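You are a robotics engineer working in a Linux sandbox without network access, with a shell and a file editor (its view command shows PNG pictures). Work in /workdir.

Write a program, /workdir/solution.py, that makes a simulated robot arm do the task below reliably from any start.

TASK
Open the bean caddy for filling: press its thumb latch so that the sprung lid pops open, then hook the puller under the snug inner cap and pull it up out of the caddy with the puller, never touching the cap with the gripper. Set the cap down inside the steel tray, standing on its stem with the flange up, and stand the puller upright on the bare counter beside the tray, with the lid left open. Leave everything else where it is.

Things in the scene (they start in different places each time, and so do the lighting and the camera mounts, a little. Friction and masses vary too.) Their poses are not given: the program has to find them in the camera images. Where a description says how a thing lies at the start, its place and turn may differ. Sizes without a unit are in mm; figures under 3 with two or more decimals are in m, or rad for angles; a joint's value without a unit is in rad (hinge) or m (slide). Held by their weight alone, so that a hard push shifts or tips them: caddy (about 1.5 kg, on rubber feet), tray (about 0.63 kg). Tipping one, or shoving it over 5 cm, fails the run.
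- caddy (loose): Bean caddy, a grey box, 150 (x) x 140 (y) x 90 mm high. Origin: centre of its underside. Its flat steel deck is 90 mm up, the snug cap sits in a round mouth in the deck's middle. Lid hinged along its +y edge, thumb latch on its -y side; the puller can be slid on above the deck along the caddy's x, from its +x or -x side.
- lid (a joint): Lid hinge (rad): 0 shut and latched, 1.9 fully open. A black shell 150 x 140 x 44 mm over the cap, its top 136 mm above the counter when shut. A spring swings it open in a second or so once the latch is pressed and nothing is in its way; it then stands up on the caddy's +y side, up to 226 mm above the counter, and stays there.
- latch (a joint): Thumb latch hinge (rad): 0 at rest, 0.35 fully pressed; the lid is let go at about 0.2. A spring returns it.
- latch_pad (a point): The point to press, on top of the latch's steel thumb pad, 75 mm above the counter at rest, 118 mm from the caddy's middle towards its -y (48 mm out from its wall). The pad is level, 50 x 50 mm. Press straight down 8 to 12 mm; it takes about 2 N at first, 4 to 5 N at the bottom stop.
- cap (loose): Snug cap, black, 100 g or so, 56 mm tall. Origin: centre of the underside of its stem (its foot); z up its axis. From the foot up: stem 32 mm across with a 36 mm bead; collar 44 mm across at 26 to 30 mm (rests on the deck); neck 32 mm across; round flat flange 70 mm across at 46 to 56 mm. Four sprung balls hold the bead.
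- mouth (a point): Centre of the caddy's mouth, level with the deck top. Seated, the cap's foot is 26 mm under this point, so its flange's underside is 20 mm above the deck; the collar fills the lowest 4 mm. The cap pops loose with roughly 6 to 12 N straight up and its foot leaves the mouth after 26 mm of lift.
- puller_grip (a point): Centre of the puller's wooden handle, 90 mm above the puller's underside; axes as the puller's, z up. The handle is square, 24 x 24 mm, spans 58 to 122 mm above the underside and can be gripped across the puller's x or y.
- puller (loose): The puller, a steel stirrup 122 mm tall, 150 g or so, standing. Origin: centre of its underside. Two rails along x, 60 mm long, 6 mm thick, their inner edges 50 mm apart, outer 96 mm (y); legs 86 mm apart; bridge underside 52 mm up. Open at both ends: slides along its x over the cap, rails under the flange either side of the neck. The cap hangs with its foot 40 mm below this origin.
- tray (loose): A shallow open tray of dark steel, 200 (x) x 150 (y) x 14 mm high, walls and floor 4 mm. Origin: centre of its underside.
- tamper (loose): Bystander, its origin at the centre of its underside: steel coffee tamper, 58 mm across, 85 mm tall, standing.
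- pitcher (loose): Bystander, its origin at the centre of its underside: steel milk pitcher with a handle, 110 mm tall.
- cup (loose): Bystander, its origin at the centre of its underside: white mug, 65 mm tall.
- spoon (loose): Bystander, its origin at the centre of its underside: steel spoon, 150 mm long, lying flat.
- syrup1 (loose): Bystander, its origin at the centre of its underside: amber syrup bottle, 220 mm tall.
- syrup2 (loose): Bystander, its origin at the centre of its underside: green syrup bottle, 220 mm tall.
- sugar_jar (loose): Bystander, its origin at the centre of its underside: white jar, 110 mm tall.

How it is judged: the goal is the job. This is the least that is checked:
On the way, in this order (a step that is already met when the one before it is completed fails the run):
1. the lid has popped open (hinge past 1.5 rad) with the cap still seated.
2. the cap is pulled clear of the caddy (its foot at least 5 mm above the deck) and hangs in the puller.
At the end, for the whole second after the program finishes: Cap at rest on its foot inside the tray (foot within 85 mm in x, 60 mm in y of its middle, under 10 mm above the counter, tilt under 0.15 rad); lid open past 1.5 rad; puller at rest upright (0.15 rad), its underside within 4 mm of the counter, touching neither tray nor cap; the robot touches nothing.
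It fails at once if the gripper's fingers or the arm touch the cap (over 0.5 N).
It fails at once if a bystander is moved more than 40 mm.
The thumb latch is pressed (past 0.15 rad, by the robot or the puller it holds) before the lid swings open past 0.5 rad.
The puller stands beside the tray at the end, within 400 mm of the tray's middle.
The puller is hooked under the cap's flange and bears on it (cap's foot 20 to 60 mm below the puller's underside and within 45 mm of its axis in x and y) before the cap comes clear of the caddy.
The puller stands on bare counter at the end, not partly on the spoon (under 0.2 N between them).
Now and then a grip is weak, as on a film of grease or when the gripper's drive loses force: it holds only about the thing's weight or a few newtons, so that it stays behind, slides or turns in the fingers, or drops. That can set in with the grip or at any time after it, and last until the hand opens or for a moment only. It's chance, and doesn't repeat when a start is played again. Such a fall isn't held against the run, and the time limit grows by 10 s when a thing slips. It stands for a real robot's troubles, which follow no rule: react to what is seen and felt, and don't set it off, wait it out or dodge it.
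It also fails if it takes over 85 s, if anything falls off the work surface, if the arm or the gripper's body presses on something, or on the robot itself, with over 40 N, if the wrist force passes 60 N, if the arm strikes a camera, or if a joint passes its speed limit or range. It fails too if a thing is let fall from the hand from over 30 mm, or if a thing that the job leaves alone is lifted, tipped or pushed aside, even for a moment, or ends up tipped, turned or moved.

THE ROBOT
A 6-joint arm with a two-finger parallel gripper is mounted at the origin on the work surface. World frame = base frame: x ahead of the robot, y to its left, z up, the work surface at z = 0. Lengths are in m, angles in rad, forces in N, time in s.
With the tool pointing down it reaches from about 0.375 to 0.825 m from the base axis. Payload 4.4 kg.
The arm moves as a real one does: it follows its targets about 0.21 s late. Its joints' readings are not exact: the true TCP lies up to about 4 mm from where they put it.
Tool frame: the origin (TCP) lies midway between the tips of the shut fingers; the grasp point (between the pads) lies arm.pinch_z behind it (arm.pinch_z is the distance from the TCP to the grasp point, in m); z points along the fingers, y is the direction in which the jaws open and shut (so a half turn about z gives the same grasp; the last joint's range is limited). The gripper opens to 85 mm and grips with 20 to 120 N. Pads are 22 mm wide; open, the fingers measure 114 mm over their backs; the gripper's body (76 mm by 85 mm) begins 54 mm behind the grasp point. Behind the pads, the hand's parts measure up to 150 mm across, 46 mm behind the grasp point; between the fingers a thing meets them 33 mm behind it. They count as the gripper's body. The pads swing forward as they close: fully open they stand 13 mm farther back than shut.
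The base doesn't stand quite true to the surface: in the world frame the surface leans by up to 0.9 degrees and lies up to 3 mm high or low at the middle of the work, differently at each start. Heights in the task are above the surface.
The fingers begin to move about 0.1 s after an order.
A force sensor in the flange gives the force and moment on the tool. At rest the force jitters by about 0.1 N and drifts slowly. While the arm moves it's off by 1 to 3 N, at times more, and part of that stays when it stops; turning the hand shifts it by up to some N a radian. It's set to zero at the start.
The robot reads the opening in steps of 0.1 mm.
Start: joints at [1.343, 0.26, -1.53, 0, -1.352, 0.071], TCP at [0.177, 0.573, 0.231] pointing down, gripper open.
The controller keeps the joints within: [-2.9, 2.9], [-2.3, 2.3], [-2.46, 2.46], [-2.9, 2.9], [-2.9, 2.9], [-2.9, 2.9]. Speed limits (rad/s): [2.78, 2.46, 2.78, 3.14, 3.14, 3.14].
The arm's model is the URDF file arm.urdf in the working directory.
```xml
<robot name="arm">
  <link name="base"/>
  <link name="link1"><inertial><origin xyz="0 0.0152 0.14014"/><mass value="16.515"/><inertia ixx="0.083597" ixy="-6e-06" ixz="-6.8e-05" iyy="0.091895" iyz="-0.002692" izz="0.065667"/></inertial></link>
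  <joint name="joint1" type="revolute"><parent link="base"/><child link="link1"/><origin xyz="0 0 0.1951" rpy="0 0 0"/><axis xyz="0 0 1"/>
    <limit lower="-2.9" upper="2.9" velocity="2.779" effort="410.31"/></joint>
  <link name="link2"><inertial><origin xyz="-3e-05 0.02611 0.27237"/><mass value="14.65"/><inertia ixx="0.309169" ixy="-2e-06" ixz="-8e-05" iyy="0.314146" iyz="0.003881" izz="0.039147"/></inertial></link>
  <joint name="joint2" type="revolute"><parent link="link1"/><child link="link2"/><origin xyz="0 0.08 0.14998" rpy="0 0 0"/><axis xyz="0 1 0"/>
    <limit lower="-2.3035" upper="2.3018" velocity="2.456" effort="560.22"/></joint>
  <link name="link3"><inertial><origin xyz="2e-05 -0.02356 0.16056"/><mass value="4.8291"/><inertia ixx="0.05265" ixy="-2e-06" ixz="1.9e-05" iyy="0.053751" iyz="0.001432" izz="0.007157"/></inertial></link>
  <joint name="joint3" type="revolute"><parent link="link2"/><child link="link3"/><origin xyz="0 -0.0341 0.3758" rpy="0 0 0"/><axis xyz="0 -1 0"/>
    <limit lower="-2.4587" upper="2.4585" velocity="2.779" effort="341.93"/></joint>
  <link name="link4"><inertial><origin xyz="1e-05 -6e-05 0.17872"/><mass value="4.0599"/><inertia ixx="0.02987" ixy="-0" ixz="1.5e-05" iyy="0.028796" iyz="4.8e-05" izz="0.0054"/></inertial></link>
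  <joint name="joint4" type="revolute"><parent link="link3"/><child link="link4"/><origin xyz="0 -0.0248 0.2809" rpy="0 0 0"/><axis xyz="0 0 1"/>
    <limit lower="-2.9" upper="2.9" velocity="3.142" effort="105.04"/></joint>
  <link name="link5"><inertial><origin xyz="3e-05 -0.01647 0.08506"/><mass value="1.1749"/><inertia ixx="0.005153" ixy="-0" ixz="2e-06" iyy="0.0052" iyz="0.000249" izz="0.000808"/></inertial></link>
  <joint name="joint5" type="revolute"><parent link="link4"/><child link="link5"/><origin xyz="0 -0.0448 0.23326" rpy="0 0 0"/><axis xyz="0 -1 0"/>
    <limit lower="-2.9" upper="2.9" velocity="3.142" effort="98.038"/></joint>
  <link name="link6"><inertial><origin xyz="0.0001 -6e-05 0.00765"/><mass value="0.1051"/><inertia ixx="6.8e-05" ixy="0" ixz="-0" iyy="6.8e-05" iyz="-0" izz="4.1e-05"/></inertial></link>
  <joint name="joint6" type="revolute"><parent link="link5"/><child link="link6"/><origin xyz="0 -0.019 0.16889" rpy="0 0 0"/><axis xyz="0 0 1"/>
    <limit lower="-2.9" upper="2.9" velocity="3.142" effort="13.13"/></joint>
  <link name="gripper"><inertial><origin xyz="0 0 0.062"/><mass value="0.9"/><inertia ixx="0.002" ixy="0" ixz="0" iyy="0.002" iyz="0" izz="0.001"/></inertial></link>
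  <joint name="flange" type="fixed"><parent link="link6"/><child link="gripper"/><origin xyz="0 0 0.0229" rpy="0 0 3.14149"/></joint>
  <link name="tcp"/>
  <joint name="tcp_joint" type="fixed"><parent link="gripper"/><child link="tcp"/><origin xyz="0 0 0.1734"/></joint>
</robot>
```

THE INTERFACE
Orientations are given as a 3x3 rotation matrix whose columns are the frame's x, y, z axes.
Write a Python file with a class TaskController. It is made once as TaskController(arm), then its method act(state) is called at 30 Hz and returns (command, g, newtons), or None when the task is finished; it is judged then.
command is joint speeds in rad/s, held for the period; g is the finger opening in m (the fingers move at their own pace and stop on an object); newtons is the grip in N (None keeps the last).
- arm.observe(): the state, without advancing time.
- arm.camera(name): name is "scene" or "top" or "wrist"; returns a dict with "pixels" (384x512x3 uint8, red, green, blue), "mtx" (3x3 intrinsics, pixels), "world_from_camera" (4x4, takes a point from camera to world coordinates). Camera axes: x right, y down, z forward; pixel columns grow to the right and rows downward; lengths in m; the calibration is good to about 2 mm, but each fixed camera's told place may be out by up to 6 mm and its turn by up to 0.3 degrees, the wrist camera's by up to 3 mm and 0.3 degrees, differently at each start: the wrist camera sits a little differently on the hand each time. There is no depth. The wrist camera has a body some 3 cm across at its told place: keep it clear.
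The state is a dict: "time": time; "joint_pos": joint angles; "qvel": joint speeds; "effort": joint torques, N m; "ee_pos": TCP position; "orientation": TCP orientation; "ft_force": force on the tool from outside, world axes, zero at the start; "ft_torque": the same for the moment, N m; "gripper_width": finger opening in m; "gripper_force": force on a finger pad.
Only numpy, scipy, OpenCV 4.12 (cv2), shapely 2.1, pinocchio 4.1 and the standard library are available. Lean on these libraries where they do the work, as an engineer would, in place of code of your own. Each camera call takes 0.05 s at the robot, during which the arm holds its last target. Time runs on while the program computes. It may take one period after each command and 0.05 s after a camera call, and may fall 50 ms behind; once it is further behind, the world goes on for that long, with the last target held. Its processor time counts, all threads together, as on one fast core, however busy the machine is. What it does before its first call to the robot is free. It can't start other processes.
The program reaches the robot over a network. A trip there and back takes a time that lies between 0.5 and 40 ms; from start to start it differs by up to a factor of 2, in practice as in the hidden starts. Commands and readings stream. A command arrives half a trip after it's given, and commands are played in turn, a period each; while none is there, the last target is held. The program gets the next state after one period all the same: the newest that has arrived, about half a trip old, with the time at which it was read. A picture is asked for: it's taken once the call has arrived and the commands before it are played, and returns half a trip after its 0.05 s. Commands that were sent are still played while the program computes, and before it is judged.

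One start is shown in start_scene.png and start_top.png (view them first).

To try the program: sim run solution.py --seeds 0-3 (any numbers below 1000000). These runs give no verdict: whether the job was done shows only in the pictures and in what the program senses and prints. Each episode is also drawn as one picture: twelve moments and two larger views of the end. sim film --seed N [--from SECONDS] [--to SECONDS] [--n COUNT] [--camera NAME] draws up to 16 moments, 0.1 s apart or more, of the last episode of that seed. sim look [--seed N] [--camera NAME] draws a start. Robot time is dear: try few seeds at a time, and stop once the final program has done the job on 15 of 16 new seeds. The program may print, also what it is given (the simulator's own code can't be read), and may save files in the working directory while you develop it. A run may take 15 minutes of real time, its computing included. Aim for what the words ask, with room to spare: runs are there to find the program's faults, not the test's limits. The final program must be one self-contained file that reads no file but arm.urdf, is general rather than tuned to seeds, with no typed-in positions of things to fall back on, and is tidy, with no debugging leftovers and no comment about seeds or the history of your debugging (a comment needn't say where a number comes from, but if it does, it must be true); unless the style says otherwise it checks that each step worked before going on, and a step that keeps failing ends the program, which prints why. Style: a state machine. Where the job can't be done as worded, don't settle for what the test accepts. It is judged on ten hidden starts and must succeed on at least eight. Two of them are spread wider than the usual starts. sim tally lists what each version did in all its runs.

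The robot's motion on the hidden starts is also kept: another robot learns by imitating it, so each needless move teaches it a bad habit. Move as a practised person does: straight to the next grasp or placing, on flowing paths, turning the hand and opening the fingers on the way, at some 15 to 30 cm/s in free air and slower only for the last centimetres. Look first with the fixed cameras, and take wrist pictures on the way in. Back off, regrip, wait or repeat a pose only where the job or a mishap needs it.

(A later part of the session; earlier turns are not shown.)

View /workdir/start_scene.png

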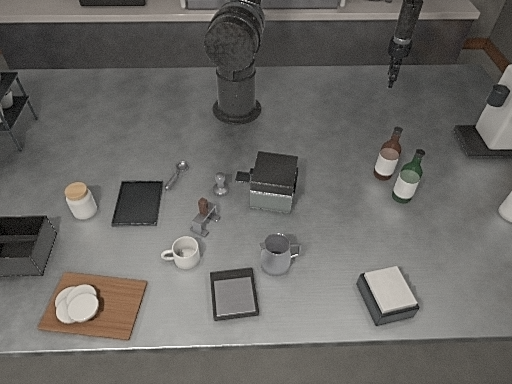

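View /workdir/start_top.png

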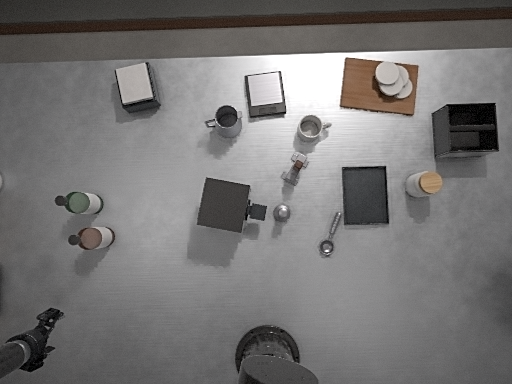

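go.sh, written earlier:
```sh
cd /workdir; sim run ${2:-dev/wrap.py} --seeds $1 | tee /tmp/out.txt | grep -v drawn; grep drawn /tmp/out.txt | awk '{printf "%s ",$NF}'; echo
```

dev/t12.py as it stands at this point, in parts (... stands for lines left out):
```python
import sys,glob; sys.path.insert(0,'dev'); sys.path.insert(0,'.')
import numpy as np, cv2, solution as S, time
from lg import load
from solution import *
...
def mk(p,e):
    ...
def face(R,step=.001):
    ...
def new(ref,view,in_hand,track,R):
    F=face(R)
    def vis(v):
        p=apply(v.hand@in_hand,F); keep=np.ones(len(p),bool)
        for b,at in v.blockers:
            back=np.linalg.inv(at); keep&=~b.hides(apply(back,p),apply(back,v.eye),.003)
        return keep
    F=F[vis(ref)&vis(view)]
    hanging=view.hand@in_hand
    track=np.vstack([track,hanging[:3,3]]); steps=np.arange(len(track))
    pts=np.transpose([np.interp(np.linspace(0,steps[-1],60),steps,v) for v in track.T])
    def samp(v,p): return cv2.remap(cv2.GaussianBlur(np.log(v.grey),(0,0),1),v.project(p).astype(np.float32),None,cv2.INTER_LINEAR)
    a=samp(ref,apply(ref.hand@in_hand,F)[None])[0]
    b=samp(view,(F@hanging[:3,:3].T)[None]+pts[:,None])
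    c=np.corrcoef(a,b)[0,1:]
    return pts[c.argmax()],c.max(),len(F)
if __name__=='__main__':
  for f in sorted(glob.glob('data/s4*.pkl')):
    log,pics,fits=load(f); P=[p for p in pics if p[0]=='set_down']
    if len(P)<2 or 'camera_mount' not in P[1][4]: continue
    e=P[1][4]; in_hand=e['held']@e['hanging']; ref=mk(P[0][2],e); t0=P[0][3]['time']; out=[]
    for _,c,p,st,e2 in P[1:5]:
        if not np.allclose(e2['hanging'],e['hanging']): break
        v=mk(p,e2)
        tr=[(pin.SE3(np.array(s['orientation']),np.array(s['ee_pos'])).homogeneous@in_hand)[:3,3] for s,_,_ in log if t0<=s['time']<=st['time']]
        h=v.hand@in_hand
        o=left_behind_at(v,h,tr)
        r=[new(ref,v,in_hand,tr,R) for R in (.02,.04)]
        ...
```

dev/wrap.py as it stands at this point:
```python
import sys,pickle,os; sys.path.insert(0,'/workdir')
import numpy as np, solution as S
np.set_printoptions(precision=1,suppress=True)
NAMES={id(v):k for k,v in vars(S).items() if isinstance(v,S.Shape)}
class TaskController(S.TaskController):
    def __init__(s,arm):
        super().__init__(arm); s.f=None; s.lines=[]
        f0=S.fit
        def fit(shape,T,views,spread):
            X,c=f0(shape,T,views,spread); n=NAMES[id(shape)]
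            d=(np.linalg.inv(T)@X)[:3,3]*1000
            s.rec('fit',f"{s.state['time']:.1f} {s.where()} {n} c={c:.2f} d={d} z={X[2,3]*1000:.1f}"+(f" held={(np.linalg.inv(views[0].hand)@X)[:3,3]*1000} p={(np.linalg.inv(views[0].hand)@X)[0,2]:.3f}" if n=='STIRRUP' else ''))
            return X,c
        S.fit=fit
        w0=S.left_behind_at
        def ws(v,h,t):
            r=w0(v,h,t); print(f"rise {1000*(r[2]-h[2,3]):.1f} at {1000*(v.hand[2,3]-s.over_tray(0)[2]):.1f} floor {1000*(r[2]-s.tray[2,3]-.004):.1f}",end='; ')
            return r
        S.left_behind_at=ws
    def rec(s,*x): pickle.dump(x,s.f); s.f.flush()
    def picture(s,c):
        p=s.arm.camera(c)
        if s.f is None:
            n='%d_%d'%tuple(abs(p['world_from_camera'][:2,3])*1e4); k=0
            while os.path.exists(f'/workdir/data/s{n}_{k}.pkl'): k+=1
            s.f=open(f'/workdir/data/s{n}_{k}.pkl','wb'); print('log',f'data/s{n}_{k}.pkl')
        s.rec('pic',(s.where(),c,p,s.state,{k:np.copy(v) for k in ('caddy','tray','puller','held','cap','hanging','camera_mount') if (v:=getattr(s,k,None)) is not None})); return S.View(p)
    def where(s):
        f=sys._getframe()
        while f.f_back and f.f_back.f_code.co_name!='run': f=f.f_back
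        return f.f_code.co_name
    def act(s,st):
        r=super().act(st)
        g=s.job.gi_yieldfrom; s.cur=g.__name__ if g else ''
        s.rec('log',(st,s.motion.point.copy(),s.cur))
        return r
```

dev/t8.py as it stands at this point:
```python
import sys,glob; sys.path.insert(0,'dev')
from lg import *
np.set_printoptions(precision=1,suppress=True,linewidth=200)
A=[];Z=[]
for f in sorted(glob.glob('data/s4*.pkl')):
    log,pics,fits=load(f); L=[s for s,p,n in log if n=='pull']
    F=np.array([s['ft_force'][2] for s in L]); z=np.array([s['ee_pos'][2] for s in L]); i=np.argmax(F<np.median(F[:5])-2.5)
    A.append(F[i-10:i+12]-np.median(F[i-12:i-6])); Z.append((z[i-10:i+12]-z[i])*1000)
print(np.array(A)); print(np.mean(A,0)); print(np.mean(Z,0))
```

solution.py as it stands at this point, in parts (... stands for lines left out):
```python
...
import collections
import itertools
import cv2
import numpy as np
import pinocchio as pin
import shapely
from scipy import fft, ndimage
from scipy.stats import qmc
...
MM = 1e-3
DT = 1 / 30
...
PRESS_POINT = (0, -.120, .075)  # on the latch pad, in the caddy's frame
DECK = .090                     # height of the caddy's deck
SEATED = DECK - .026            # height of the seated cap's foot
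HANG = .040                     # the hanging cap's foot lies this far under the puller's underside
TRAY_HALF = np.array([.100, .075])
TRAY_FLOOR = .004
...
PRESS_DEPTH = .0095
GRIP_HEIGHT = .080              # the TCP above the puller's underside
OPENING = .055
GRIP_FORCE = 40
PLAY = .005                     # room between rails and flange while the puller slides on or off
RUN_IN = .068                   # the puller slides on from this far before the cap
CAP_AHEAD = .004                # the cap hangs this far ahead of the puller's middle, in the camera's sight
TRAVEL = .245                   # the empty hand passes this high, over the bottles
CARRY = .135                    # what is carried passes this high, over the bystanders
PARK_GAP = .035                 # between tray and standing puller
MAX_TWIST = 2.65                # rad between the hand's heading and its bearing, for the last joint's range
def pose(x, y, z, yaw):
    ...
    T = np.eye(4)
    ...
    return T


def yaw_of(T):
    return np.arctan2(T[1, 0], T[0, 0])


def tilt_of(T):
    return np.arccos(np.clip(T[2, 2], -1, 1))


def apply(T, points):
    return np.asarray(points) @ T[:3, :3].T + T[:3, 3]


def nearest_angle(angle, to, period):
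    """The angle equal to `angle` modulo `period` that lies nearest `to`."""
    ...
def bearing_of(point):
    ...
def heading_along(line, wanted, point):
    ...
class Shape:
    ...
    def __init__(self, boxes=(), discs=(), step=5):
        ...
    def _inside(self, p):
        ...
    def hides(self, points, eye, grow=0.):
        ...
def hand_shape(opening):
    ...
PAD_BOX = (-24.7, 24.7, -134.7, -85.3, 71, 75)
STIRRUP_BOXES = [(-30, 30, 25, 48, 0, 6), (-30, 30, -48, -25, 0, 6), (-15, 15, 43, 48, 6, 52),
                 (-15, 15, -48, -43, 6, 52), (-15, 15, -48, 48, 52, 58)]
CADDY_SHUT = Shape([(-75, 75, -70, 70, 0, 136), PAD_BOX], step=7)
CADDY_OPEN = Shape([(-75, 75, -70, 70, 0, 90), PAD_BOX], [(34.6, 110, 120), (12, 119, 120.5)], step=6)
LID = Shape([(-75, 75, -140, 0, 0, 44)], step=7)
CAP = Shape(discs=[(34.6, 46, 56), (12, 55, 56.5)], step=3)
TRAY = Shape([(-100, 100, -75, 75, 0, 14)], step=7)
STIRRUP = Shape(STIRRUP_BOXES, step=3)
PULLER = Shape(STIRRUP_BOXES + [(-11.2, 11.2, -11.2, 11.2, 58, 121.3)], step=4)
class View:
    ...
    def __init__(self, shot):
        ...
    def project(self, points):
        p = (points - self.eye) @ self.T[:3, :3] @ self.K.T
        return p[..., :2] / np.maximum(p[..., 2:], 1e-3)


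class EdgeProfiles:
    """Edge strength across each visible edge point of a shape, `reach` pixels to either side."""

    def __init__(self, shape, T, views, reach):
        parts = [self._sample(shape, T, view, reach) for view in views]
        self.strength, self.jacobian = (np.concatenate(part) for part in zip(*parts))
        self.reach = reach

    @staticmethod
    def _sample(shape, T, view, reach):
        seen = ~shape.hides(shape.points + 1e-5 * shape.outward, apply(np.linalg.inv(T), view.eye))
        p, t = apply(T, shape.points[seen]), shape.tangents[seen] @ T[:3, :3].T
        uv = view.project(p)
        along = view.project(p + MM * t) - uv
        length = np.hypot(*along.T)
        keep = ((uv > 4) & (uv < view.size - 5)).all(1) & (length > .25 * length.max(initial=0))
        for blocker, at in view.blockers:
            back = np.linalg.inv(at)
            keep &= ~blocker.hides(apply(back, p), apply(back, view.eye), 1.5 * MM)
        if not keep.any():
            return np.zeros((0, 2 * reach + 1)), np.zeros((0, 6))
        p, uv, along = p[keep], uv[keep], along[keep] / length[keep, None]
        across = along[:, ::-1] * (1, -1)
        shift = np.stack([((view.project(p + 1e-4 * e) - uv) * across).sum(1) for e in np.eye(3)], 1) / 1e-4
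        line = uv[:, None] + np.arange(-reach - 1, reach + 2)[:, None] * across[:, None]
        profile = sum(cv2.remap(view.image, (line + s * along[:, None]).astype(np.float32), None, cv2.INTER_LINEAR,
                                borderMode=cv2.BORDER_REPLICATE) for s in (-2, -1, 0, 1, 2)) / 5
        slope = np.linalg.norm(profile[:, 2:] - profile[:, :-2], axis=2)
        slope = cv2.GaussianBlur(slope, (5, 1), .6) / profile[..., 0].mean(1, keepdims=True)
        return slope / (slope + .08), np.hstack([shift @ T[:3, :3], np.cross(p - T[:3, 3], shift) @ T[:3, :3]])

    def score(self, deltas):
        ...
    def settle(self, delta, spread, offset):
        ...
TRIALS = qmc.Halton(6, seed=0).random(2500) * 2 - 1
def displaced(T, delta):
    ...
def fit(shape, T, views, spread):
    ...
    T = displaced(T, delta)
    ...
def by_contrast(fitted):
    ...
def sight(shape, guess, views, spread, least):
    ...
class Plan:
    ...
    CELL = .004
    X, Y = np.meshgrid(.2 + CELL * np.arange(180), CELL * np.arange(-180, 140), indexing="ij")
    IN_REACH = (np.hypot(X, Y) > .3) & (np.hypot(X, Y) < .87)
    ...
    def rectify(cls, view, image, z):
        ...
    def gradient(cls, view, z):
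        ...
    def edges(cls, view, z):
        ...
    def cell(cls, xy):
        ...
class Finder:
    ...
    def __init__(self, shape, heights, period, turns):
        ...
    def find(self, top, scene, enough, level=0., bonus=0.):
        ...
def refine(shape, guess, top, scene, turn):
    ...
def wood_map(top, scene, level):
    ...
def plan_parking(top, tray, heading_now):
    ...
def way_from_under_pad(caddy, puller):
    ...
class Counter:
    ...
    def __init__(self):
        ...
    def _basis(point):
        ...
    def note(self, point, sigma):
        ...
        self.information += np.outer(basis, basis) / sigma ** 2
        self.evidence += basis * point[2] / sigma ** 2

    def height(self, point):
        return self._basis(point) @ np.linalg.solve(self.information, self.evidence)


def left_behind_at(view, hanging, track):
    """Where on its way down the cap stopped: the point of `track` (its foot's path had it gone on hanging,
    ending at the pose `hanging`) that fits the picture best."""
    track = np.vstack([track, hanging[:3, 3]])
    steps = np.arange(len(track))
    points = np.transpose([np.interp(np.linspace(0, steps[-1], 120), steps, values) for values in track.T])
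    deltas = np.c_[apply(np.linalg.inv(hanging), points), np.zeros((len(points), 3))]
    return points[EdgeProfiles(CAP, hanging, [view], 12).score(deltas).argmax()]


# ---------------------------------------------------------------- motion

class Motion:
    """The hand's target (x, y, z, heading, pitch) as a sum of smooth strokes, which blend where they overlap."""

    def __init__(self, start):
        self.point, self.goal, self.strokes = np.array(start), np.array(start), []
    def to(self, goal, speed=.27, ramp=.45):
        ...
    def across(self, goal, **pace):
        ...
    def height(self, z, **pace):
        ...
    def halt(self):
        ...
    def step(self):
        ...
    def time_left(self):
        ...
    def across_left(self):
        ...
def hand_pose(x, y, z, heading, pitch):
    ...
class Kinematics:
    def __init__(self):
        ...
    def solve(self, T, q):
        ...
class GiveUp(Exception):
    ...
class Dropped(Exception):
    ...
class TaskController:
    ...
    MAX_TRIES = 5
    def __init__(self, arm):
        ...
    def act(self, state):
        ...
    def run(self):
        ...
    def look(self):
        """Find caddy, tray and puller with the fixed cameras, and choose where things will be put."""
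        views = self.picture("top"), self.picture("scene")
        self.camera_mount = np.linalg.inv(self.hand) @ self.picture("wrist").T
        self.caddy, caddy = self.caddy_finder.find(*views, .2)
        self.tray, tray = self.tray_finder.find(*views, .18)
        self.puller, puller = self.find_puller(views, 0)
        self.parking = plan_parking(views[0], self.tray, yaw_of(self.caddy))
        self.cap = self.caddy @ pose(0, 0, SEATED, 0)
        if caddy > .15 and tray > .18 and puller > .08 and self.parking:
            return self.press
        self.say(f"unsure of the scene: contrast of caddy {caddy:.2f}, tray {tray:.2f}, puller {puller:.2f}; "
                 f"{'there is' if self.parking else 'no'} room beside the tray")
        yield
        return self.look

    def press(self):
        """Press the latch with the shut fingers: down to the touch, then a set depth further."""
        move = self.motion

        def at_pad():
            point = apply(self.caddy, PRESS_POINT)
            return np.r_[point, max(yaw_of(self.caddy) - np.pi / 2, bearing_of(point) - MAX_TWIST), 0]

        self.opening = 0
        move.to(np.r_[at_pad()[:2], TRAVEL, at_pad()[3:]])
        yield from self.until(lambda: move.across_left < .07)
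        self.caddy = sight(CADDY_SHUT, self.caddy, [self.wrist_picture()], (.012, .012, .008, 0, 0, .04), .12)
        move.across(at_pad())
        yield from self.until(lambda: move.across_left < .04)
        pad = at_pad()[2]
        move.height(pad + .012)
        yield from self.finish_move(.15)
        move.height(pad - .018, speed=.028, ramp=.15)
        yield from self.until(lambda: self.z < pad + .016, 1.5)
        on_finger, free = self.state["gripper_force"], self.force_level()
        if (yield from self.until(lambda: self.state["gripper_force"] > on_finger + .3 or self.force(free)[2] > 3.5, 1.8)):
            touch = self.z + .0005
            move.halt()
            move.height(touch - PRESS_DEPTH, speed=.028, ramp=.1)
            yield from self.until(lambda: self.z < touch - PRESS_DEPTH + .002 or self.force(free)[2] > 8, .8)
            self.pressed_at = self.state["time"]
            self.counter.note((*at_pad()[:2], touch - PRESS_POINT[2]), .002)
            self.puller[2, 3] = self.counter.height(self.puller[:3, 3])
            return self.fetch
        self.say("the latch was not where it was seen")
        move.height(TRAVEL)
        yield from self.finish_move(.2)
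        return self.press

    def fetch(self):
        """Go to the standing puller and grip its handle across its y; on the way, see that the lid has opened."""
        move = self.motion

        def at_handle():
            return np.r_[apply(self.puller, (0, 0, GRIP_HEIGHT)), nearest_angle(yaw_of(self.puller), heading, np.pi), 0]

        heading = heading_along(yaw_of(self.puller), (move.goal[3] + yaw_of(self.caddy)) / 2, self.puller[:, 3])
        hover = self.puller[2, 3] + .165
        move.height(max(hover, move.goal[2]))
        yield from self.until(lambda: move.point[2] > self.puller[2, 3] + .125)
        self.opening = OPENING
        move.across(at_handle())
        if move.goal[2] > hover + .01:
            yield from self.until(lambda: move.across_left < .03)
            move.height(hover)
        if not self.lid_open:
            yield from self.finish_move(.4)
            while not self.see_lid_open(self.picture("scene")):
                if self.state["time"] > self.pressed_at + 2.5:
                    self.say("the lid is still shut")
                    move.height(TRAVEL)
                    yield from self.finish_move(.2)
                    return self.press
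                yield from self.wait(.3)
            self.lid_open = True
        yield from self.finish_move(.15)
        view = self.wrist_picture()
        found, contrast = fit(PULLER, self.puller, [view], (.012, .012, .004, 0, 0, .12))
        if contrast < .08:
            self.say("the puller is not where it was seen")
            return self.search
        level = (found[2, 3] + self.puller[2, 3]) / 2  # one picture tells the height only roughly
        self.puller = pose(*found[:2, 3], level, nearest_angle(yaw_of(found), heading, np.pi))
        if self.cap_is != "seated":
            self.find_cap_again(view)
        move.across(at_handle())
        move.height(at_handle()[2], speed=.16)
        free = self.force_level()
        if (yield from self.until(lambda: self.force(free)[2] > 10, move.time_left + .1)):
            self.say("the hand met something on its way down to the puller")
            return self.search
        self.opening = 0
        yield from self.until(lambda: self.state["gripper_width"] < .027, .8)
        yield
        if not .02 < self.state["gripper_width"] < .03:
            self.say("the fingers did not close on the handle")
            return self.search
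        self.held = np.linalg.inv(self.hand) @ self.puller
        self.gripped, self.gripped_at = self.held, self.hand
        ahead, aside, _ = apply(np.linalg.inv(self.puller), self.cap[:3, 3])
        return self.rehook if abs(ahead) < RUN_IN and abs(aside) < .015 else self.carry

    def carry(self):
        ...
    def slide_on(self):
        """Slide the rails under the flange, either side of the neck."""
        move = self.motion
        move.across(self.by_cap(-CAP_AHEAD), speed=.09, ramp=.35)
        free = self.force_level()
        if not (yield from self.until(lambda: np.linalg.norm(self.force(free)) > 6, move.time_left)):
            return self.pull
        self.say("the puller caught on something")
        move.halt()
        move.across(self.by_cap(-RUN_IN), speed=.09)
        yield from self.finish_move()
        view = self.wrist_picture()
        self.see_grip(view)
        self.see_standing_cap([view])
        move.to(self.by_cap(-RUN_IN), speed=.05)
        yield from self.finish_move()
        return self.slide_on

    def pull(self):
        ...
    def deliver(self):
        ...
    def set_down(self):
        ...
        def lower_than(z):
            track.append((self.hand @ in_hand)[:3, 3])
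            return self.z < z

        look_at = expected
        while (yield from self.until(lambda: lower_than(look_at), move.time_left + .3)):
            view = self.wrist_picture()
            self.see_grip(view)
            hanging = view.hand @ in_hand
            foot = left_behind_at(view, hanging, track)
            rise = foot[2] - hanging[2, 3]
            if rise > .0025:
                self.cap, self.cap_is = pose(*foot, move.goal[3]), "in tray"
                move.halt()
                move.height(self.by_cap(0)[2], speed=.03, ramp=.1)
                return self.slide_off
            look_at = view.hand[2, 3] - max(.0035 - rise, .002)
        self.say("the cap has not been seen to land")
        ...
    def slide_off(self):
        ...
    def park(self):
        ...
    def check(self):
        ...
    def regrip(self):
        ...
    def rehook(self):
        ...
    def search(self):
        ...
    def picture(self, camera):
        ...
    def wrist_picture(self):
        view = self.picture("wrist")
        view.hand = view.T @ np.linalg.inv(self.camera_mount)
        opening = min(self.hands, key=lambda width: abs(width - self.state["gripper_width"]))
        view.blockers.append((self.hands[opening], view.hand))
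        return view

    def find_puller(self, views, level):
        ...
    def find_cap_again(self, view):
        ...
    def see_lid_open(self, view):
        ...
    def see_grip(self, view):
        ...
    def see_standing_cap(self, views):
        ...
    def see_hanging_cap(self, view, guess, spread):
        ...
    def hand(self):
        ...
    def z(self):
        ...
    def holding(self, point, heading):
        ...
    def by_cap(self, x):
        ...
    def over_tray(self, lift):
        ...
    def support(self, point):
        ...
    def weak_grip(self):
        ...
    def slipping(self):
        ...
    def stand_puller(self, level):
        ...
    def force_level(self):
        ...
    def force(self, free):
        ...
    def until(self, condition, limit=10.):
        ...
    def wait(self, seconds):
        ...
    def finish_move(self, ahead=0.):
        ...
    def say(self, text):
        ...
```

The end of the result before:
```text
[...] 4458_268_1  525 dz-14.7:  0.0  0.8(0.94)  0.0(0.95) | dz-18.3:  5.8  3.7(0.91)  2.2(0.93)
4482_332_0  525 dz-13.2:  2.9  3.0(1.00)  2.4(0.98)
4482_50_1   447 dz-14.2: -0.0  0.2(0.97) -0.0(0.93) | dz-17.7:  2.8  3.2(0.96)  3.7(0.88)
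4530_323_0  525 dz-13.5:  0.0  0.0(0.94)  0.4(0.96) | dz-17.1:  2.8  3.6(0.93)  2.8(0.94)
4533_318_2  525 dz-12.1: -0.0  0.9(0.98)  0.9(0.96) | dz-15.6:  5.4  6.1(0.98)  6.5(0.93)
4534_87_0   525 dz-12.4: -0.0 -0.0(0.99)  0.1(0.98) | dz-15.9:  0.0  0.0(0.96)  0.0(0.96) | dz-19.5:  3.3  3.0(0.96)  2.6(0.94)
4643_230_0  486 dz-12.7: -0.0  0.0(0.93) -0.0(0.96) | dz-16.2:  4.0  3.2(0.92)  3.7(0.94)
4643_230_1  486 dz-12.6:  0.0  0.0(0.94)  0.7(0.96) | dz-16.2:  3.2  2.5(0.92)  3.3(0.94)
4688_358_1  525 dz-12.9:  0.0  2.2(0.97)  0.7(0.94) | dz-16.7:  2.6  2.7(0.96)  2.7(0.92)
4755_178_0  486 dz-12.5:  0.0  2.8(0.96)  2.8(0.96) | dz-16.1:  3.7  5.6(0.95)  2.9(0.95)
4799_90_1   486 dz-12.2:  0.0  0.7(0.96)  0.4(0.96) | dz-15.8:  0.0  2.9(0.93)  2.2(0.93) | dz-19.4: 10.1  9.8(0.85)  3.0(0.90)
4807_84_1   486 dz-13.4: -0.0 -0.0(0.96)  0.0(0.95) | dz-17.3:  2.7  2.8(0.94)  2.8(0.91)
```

```bash
cd /workdir && sed -e 's/def samp(v,p): return cv2.remap(cv2.GaussianBlur(np.log(v.grey),(0,0),1)/def samp(v,p): return cv2.remap(cv2.GaussianBlur(np.log(v.grey),(0,0),.9)-cv2.GaussianBlur(np.log(v.grey),(0,0),2.2)/' dev/t12.py > dev/t13.py && python3 dev/t13.py
```

```text
4186_15_1   486 dz-14.5: -0.0  0.0(0.98) -0.0(0.96) | dz-18.1:  0.0  0.0(0.97)  0.0(0.96) | dz-22.1:  2.3  3.0(0.79)  1.8(0.66) | dz-24.3:  4.6  5.3(0.78)  4.1(0.55)
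4186_15_2   447 dz-14.5:  0.0  0.3(0.97)  0.0(0.96) | dz-18.1:  0.0  0.0(0.97)  0.0(0.95) | dz-22.1:  2.5  3.3(0.85)  2.2(0.66) | dz-24.3:  4.9  5.3(0.83)  4.5(0.53)
4344_155_0  525 dz-12.7:  3.1  0.0(0.91)  0.0(0.87)
4355_54_0   525 dz-12.5: -0.0 -0.0(0.95) -0.0(0.89) | dz-16.2:  5.5  5.4(0.90)  4.0(0.70)
4378_413_0  525 dz-11.9:  1.3  0.9(0.97)  0.6(0.93) | dz-14.4:  3.4  3.3(0.95)  3.0(0.81)
4407_218_2  603 dz-14.7: -0.0  0.8(0.54)  0.5(0.55) | dz-18.5: -0.0  2.3(0.53)  0.6(0.51) | dz-22.4:  4.9  4.7(0.43)  3.9(0.40) | dz-20.4: -7.5  0.0(0.08)  0.0(0.14)
4424_160_1  295 dz-11.7: -0.0 -0.0(0.29) -0.0(0.65) | dz-15.3:  2.4 -0.0(0.20)  2.1(0.47) | dz-17.7:  4.0 11.3(0.12)  4.5(0.38)
4441_108_0  486 dz-12.3:  0.0  2.0(0.64)  0.9(0.67) | dz-16.0:  5.3  7.7(0.58)  3.7(0.59)
4458_268_1  525 dz-14.7:  0.0  0.3(0.48)  0.0(0.50) | dz-18.3:  5.8  1.3(0.46)  1.3(0.43)
4482_332_0  525 dz-13.2:  2.9  3.3(0.94)  2.4(0.80)
4482_50_1   447 dz-14.2: -0.0  0.2(0.64)  0.0(0.46) | dz-17.7:  2.8  2.5(0.62)  2.5(0.39)
4530_323_0  525 dz-13.5:  0.0  0.1(0.52)  0.0(0.51) | dz-17.1:  2.8  3.6(0.41)  2.1(0.35)
4533_318_2  525 dz-12.1: -0.0  0.6(0.73)  0.6(0.45) | dz-15.6:  5.4  5.8(0.73)  6.1(0.39)
4534_87_0   525 dz-12.4: -0.0 -0.0(0.80)  0.0(0.76) | dz-15.9:  0.0  0.0(0.69)  0.0(0.62) | dz-19.5:  3.3  3.4(0.64)  1.7(0.45)
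4643_230_0  486 dz-12.7: -0.0 -0.0(0.44) -0.0(0.52) | dz-16.2:  4.0  4.4(0.43)  2.5(0.41)
4643_230_1  486 dz-12.6:  0.0  2.5(0.47)  0.5(0.55) | dz-16.2:  3.2  2.5(0.43)  1.4(0.41)
4688_358_1  525 dz-12.9:  0.0  2.7(0.56)  0.5(0.47) | dz-16.7:  2.6  1.7(0.57)  1.7(0.45)
4755_178_0  486 dz-12.5:  0.0  0.4(0.67)  0.0(0.59) | dz-16.1:  3.7  5.6(0.60)  2.2(0.54)
4799_90_1   486 dz-12.2:  0.0  1.5(0.59)  0.0(0.59) | dz-15.8:  0.0  2.9(0.48)  1.3(0.45) | dz-19.4: 10.1  4.8(0.28)  3.0(0.33)
4807_84_1   486 dz-13.4: -0.0 -0.0(0.62) -0.0(0.56) | dz-17.3:  2.7  2.0(0.56)  2.8(0.43)
```

```bash
cd /workdir && sed -i 's/for R in (.02,.04)/for R in (.033,.0355,.037)/' dev/t13.py && python3 dev/t13.py | sed 's/(0\.[0-9]*)//g'
```

```text
4186_15_1   1475 dz-14.5: -0.0  0.0  0.0 -0.0 | dz-18.1:  0.0  0.0  0.0  0.0 | dz-22.1:  2.3  3.0  2.8  2.7 | dz-24.3:  4.6  5.3  5.0  4.6
4186_15_2   1410 dz-14.5:  0.0  0.3  0.0  0.0 | dz-18.1:  0.0  0.0  0.0  0.0 | dz-22.1:  2.5  3.3  3.0  3.0 | dz-24.3:  4.9  5.3  5.3  5.0
4344_155_0  1540 dz-12.7:  3.1  0.0  0.0  0.0
4355_54_0   1540 dz-12.5: -0.0 -0.0  0.0 -0.0 | dz-16.2:  5.5  5.4  5.0  4.7
4378_413_0  1540 dz-11.9:  1.3  0.9  0.9  0.9 | dz-14.4:  3.4  3.3  3.3  3.3
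4407_218_2  1670 dz-14.7: -0.0  0.5  0.5  0.5 | dz-18.5: -0.0  2.3  1.4  1.0 | dz-22.4:  4.9  5.3  4.5  4.1 | dz-20.4: -7.5  6.8 -8.0  0.0
4424_160_1  1150 dz-11.7: -0.0  0.4  0.1  0.4 | dz-15.3:  2.4  1.3  2.8  2.8 | dz-17.7:  4.0 18.1  5.4  6.1
4441_108_0  1475 dz-12.3:  0.0  2.8  0.9  1.2 | dz-16.0:  5.3  4.3  5.7  3.7
4458_268_1  1540 dz-14.7:  0.0  0.0  0.0  0.0 | dz-18.3:  5.8  2.2  1.1  1.3
4482_332_0  1540 dz-13.2:  2.9  3.0  3.0  3.0
4482_50_1   1410 dz-14.2: -0.0 -0.0 -0.0  0.0 | dz-17.7:  2.8  2.5  2.5  2.5
4530_323_0  1540 dz-13.5:  0.0  0.0  0.4  0.0 | dz-17.1:  2.8  3.6  3.6  2.8
4533_318_2  1540 dz-12.1: -0.0  0.6  0.6  0.6 | dz-15.6:  5.4  5.5  5.8  6.1
4534_87_0   1540 dz-12.4: -0.0 -0.0 -0.0  0.0 | dz-15.9:  0.0  0.0  0.0  0.0 | dz-19.5:  3.3  3.0  2.3  2.4
4643_230_0  1475 dz-12.7: -0.0  5.5  2.2 -0.0 | dz-16.2:  4.0  4.4  4.4  4.4
4643_230_1  1475 dz-12.6:  0.0  0.2  0.0  0.5 | dz-16.2:  3.2  1.4  5.8  1.4
4688_358_1  1540 dz-12.9:  0.0  2.7  0.5  0.5 | dz-16.7:  2.6  2.0  1.0  1.7
4755_178_0  1475 dz-12.5:  0.0  0.1  2.0  0.0 | dz-16.1:  3.7  2.9  3.9  2.9
4799_90_1   1475 dz-12.2:  0.0  2.9  1.2  0.7 | dz-15.8:  0.0  2.2  2.2  2.2 | dz-19.4: 10.1  3.0  3.5  3.0
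4807_84_1   1475 dz-13.4: -0.0 -0.0 -0.0 -0.0 | dz-17.3:  2.7  2.0  3.6  2.8
```

```bash
cd /workdir && cp solution.py dev/solution_prev.py && python3 - <<'E'
s=open('solution.py').read()
a=s.index('def left_behind_at'); b=s.index('# ---------------------------------------------------------------- motion')
s=s[:a]+'''FLANGE_TOP = np.array([(x, y, 56) for x, y in itertools.product(np.arange(-36, 37, 1.2), repeat=2)
                       if np.hypot(x, y) < 37]) * MM


def left_behind_at(before, view, in_hand, track):
    """Where on its way down the cap stopped: a point of `track`, its foot's path had it gone on hanging.

    `in_hand` is the hanging cap's pose in the tool frame, and `before` a picture in which it still hung.
    The cap is black and two cues are averaged: the fit of its edges, and its likeness to the earlier picture.
    """
    hanging = view.hand @ in_hand
    track = np.vstack([track, hanging[:3, 3]])
    steps = np.arange(len(track))
    feet = np.transpose([np.interp(np.linspace(0, steps[-1], 60), steps, values) for values in track.T])
    deltas = np.c_[apply(np.linalg.inv(hanging), feet), np.zeros((len(feet), 3))]
    by_edges = EdgeProfiles(CAP, hanging, [view], 12).score(deltas)
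    face = FLANGE_TOP[view.sees(apply(hanging, FLANGE_TOP), 3 * MM)]
    looked = before.detail(apply(before.hand @ in_hand, face)[None])
    by_likeness = np.corrcoef(looked, view.detail(face @ hanging[:3, :3].T + feet[:, None]))[0, 1:]
    return (feet[by_edges.argmax()] + feet[by_likeness.argmax()]) / 2


'''+s[b:]
s=s.replace('''        return p[..., :2] / np.maximum(p[..., 2:], 1e-3)
''','''        return p[..., :2] / np.maximum(p[..., 2:], 1e-3)

    def sees(self, points, margin):
        """Which of the points lie in the picture, clear of the blockers by the margin."""
        uv = self.project(points)
        clear = ((uv > 4) & (uv < self.size - 5)).all(1)
        for blocker, at in self.blockers:
            back = np.linalg.inv(at)
            clear &= ~blocker.hides(apply(back, points), apply(back, self.eye), margin)
        return clear

    def detail(self, points):
        """The picture's fine structure, free of shading, at a 2-D array of points."""
        grey = cv2.log(self.grey)
        band = cv2.GaussianBlur(grey, (0, 0), .9) - cv2.GaussianBlur(grey, (0, 0), 2.2)
        return cv2.remap(band, self.project(points).astype(np.float32), None, cv2.INTER_LINEAR)
''')
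s=s.replace('''        keep = ((uv > 4) & (uv < view.size - 5)).all(1) & (length > .25 * length.max(initial=0))
        for blocker, at in view.blockers:
            back = np.linalg.inv(at)
            keep &= ~blocker.hides(apply(back, p), apply(back, view.eye), 1.5 * MM)
''','''        keep = view.sees(p, 1.5 * MM) & (length > .25 * length.max(initial=0))
''')
s=s.replace('''        view = self.wrist_picture()
        self.see_grip(view)
        self.see_hanging_cap(view, self.hanging, .003)
''','''        before = self.wrist_picture()
        self.see_grip(before)
        self.see_hanging_cap(before, self.hanging, .003)
''')
s=s.replace('''            hanging = view.hand @ in_hand
            foot = left_behind_at(view, hanging, track)
            rise = foot[2] - hanging[2, 3]
            if rise > .0025:''','''            foot = left_behind_at(before, view, in_hand, track)
            rise = foot[2] - (view.hand @ in_hand)[2, 3]
            if rise > .0023:''')
s=s.replace('''            look_at = view.hand[2, 3] - max(.0035 - rise, .002)
''','''            track[:] = [point for point in track if point[2] < foot[2] + .0015]  # it has come at least this far
            look_at = view.hand[2, 3] - max(.0035 - rise, .002)
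''')
s=s.replace('''def tilt_of(T):
    return np.arccos(np.clip(T[2, 2], -1, 1))


''','')
open('solution.py','w').write(s)
w=open('dev/wrap.py').read()
w=w.replace('''        def ws(v,h,t):
            r=w0(v,h,t);''','''        def ws(b,v,ih,t):
            r=w0(b,v,ih,t); h=v.hand@ih;''')
open('dev/wrap.py','w').write(w)
E
grep -n "tilt_of" solution.py dev/*.py | head; awk 'length>120{print FILENAME": "FNR": "length}' solution.py
cat > dev/t14.py <<'E'
import sys; sys.path.insert(0,'dev')
from t12 import *
for f in sorted(glob.glob('data/s4*.pkl')):
    log,pics,fits=load(f); P=[p for p in pics if p[0]=='set_down']
    if len(P)<2 or 'camera_mount' not in P[1][4]: continue
    e=P[1][4]; in_hand=e['held']@e['hanging']; ref=mk(P[0][2],e); t0=P[0][3]['time']; out=[]; top=9
    for _,c,p,st,e2 in P[1:5]:
        if not np.allclose(e2['hanging'],e['hanging']): break
        v=mk(p,e2)
        tr=[(pin.SE3(np.array(s['orientation']),np.array(s['ee_pos'])).homogeneous@in_hand)[:3,3] for s,_,_ in log if t0<=s['time']<=st['time']]
        tr=[x for x in tr if x[2]<top]
        t=time.process_time(); o=left_behind_at(ref,v,in_hand,tr); t=time.process_time()-t; top=o[2]+.0015
        out.append(f"dz{1000*(v.hand[2,3]-ref.hand[2,3]):5.1f}: {1000*(o[2]-(v.hand@in_hand)[2,3]):4.1f} {t*1000:.0f}ms")
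    print(f[6:-4].ljust(11),' | '.join(out))
E
python3 dev/t14.py
```

```text
dev/solution_prev.py:57:def tilt_of(T):
dev/vis.py:27:def tilt_of(T):
solution.py: 617: 123
4186_15_1   dz-14.5: -0.0 38ms | dz-18.1:  0.0 128ms | dz-22.1:  2.4 142ms | dz-24.3:  4.8 125ms
4186_15_2   dz-14.5:  0.0 116ms | dz-18.1:  0.0 142ms | dz-22.1:  2.7 125ms | dz-24.3:  5.0 141ms
4344_155_0  dz-12.7:  2.0 126ms
4355_54_0   dz-12.5:  0.1 129ms | dz-16.2:  4.6 158ms
4378_413_0  dz-11.9:  1.2 31ms | dz-14.4:  3.4 114ms
4407_218_2  dz-14.7: -0.0 34ms | dz-18.5:  0.6 141ms | dz-22.4:  4.5 142ms | dz-20.4: -3.8 128ms
4424_160_1  dz-11.7:  0.2 95ms | dz-15.3:  2.8 139ms | dz-17.7:  4.8 128ms
4441_108_0  dz-12.3:  0.5 129ms | dz-16.0:  4.2 126ms
4458_268_1  dz-14.7:  0.0 105ms | dz-18.3:  2.3 131ms
4482_332_0  dz-13.2:  3.0 114ms
4482_50_1   dz-14.2: -0.0 126ms | dz-17.7:  2.8 164ms
4530_323_0  dz-13.5:  0.0 126ms | dz-17.1:  2.8 114ms
4533_318_2  dz-12.1:  0.2 30ms | dz-15.6:  4.4 114ms
4534_87_0   dz-12.4: -0.0 114ms | dz-15.9:  0.0 114ms | dz-19.5:  2.9 126ms
4643_230_0  dz-12.7:  0.2 128ms | dz-16.2:  4.1 141ms
4643_230_1  dz-12.6:  0.0 156ms | dz-16.2:  2.2 129ms
4688_358_1  dz-12.9:  0.1 134ms | dz-16.7:  2.0 139ms
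4755_178_0  dz-12.5:  0.3 98ms | dz-16.1:  3.9 98ms
4799_90_1   dz-12.2:  0.0 112ms | dz-15.8:  1.1 95ms | dz-19.4:  3.1 112ms
4807_84_1   dz-13.4: -0.0 61ms | dz-17.3:  2.7 161ms
```

```bash
cd /workdir && python3 - <<'E'
s=open('solution.py').read()
s=s.replace('''    looked = before.detail(apply(before.hand @ in_hand, face)[None])
    by_likeness = np.corrcoef(looked, view.detail(face @ hanging[:3, :3].T + feet[:, None]))[0, 1:]
''','''    then = before.detail(apply(before.hand @ in_hand, face)[None])
    now = view.detail(face @ hanging[:3, :3].T + feet[:, None])
    by_likeness = (now * (then - then.mean())).sum(1) / now.std(1)
''')
s=s.replace('''        if (yield from self.until(lambda: self.state["gripper_force"] > on_finger + .3 or self.force(free)[2] > 3.5, 1.8)):''','''        if (yield from self.until(lambda: self.state["gripper_force"] > on_finger + .3
                                  or self.force(free)[2] > 3.5, 1.8)):''')
open('solution.py','w').write(s)
E
python3 dev/t14.py | head -8; OMP_NUM_THREADS=1 OPENBLAS_NUM_THREADS=1 python3 dev/t14.py; python3 -m pyflakes solution.py; nproc; sim tally
```

```text
4186_15_1   dz-14.5: -0.0 41ms | dz-18.1:  0.0 34ms | dz-22.1:  2.4 40ms | dz-24.3:  4.8 32ms
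4186_15_2   dz-14.5:  0.0 33ms | dz-18.1:  0.0 35ms | dz-22.1:  2.7 33ms | dz-24.3:  5.0 35ms
4344_155_0  dz-12.7:  2.0 32ms
4355_54_0   dz-12.5:  0.1 30ms | dz-16.2:  4.6 35ms
4378_413_0  dz-11.9:  1.2 34ms | dz-14.4:  3.4 34ms
4407_218_2  dz-14.7: -0.0 39ms | dz-18.5:  0.6 40ms | dz-22.4:  4.5 37ms | dz-20.4: -3.8 38ms
4424_160_1  dz-11.7:  0.2 38ms | dz-15.3:  2.8 34ms | dz-17.7:  4.8 39ms
4441_108_0  dz-12.3:  0.5 34ms | dz-16.0:  4.2 34ms
4186_15_1   dz-14.5: -0.0 34ms | dz-18.1:  0.0 25ms | dz-22.1:  2.4 27ms | dz-24.3:  4.8 23ms
4186_15_2   dz-14.5:  0.0 22ms | dz-18.1:  0.0 24ms | dz-22.1:  2.7 22ms | dz-24.3:  5.0 24ms
4344_155_0  dz-12.7:  2.0 22ms
4355_54_0   dz-12.5:  0.1 24ms | dz-16.2:  4.6 28ms
4378_413_0  dz-11.9:  1.2 22ms | dz-14.4:  3.4 22ms
4407_218_2  dz-14.7: -0.0 28ms | dz-18.5:  0.6 29ms | dz-22.4:  4.5 34ms | dz-20.4: -3.8 27ms
4424_160_1  dz-11.7:  0.2 24ms | dz-15.3:  2.8 23ms | dz-17.7:  4.8 28ms
4441_108_0  dz-12.3:  0.5 24ms | dz-16.0:  4.2 22ms
4458_268_1  dz-14.7:  0.0 26ms | dz-18.3:  2.3 24ms
4482_332_0  dz-13.2:  3.0 21ms
4482_50_1   dz-14.2: -0.0 23ms | dz-17.7:  2.8 24ms
4530_323_0  dz-13.5:  0.0 21ms | dz-17.1:  2.8 29ms
4533_318_2  dz-12.1:  0.2 31ms | dz-15.6:  4.4 32ms
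4534_87_0   dz-12.4: -0.0 34ms | dz-15.9:  0.0 34ms | dz-19.5:  2.9 34ms
4643_230_0  dz-12.7:  0.2 30ms | dz-16.2:  4.1 29ms
4643_230_1  dz-12.6:  0.0 34ms | dz-16.2:  2.2 33ms
4688_358_1  dz-12.9:  0.1 32ms | dz-16.7:  2.0 33ms
4755_178_0  dz-12.5:  0.3 32ms | dz-16.1:  3.9 31ms
4799_90_1   dz-12.2:  0.0 29ms | dz-15.8:  1.1 30ms | dz-19.4:  3.1 29ms
4807_84_1   dz-13.4: -0.0 33ms | dz-17.3:  2.7 31ms
4
version 1, dev/grab.py: 24 runs, on seeds 0-23; peak wrist force 0 N, highest fall 0 mm, largest shift of a thing to be left alone 0 mm
version 2, dev/explore.py: 1 runs, on seeds 3; peak wrist force 1 N, highest fall 0 mm, largest shift of a thing to be left alone 0 mm
version 3, dev/ex2.py: 2 runs, on seeds 3-4; peak wrist force 40 N, highest fall 0 mm, largest shift of a thing to be left alone 0 mm
version 4, dev/wrap.py: 6 runs, on seeds 0-4; peak wrist force 66 N, highest fall 2 mm, largest shift of a thing to be left alone 0 mm
version 5, dev/wrap.py: 4 runs, on seeds 0-3; peak wrist force 28 N, highest fall 2 mm, largest shift of a thing to be left alone 0 mm
version 6, dev/wrap.py: 8 runs, on seeds 4-11; peak wrist force 16 N, highest fall 2 mm, largest shift of a thing to be left alone 0 mm
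version 7, dev/wrap.py: 11 runs, on seeds 10,12-19,126; peak wrist force 27 N, highest fall 2 mm, largest shift of a thing to be left alone 0 mm
version 8, dev/drop.py: 13 runs, on seeds 0-9; peak wrist force 56 N, highest fall 131 mm, largest shift of a thing to be left alone 22 mm
version 9, dev/grab.py: 48 runs, on seeds 100-147; peak wrist force 0 N, highest fall 0 mm, largest shift of a thing to be left alone 0 mm
The program as it stands hasn't run.
```

```bash
cd /workdir && bash dev/go.sh 200-205 solution.py; cat dev/ends.py; python3 dev/ends.py $(grep -o '/workdir/pics.*png' /tmp/out.txt); sim tally | tail -2
```

```text
seed 200: ran (22.81 s, 0.14 s of it while the program computed)
  peaks (forces smoothed over 0.04 s; joint_speed as a share of its limit): {'wrist_N': 20.78, 'joint_speed': 0.33}
  printed:
     21.4 s  finished
seed 201: ran (24.53 s, 0.25 s of it while the program computed)
  peaks (forces smoothed over 0.04 s; joint_speed as a share of its limit): {'wrist_N': 10.49, 'joint_speed': 0.27}
  printed:
     23.1 s  finished
seed 202: ran (25.06 s, 0.21 s of it while the program computed)
  peaks (forces smoothed over 0.04 s; joint_speed as a share of its limit): {'wrist_N': 11.59, 'joint_speed': 0.43}
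  printed:
     23.6 s  finished
seed 203: ran (22.87 s, 0.12 s of it while the program computed)
  peaks (forces smoothed over 0.04 s; joint_speed as a share of its limit): {'wrist_N': 10.94, 'joint_speed': 0.35}
  printed:
     21.4 s  finished
seed 204: ran (23.72 s, 0.08 s of it while the program computed)
  peaks (forces smoothed over 0.04 s; joint_speed as a share of its limit): {'wrist_N': 15.14, 'joint_speed': 0.46}
  printed:
     22.3 s  finished
seed 205: ran (23.64 s, 0.1 s of it while the program computed)
  peaks (forces smoothed over 0.04 s; joint_speed as a share of its limit): {'wrist_N': 13.95, 'joint_speed': 0.35}
  printed:
     22.2 s  finished
6 run
/workdir/pics/film_123_200.png /workdir/pics/film_123_201.png /workdir/pics/film_123_202.png /workdir/pics/film_123_203.png /workdir/pics/film_123_204.png /workdir/pics/film_123_205.png 
import sys,cv2,numpy as np
ims=[cv2.resize(cv2.imread(f)[675:],None,fx=.8,fy=.8,interpolation=cv2.INTER_AREA) for f in sys.argv[1:]]
if len(ims)%2: ims.append(ims[0]*0)
cv2.imwrite('pics/m1.png',np.vstack([np.hstack(ims[i:i+2]) for i in range(0,len(ims),2)]))
version 9, dev/grab.py: 48 runs, on seeds 100-147; peak wrist force 0 N, highest fall 0 mm, largest shift of a thing to be left alone 0 mm
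version 10, solution.py as it stands: 6 runs, on seeds 200-205; peak wrist force 21 N, highest fall 2 mm, largest shift of a thing to be left alone 0 mm
```

View /workdir/pics/m1.png

View /workdir/pics/film_123_200.png

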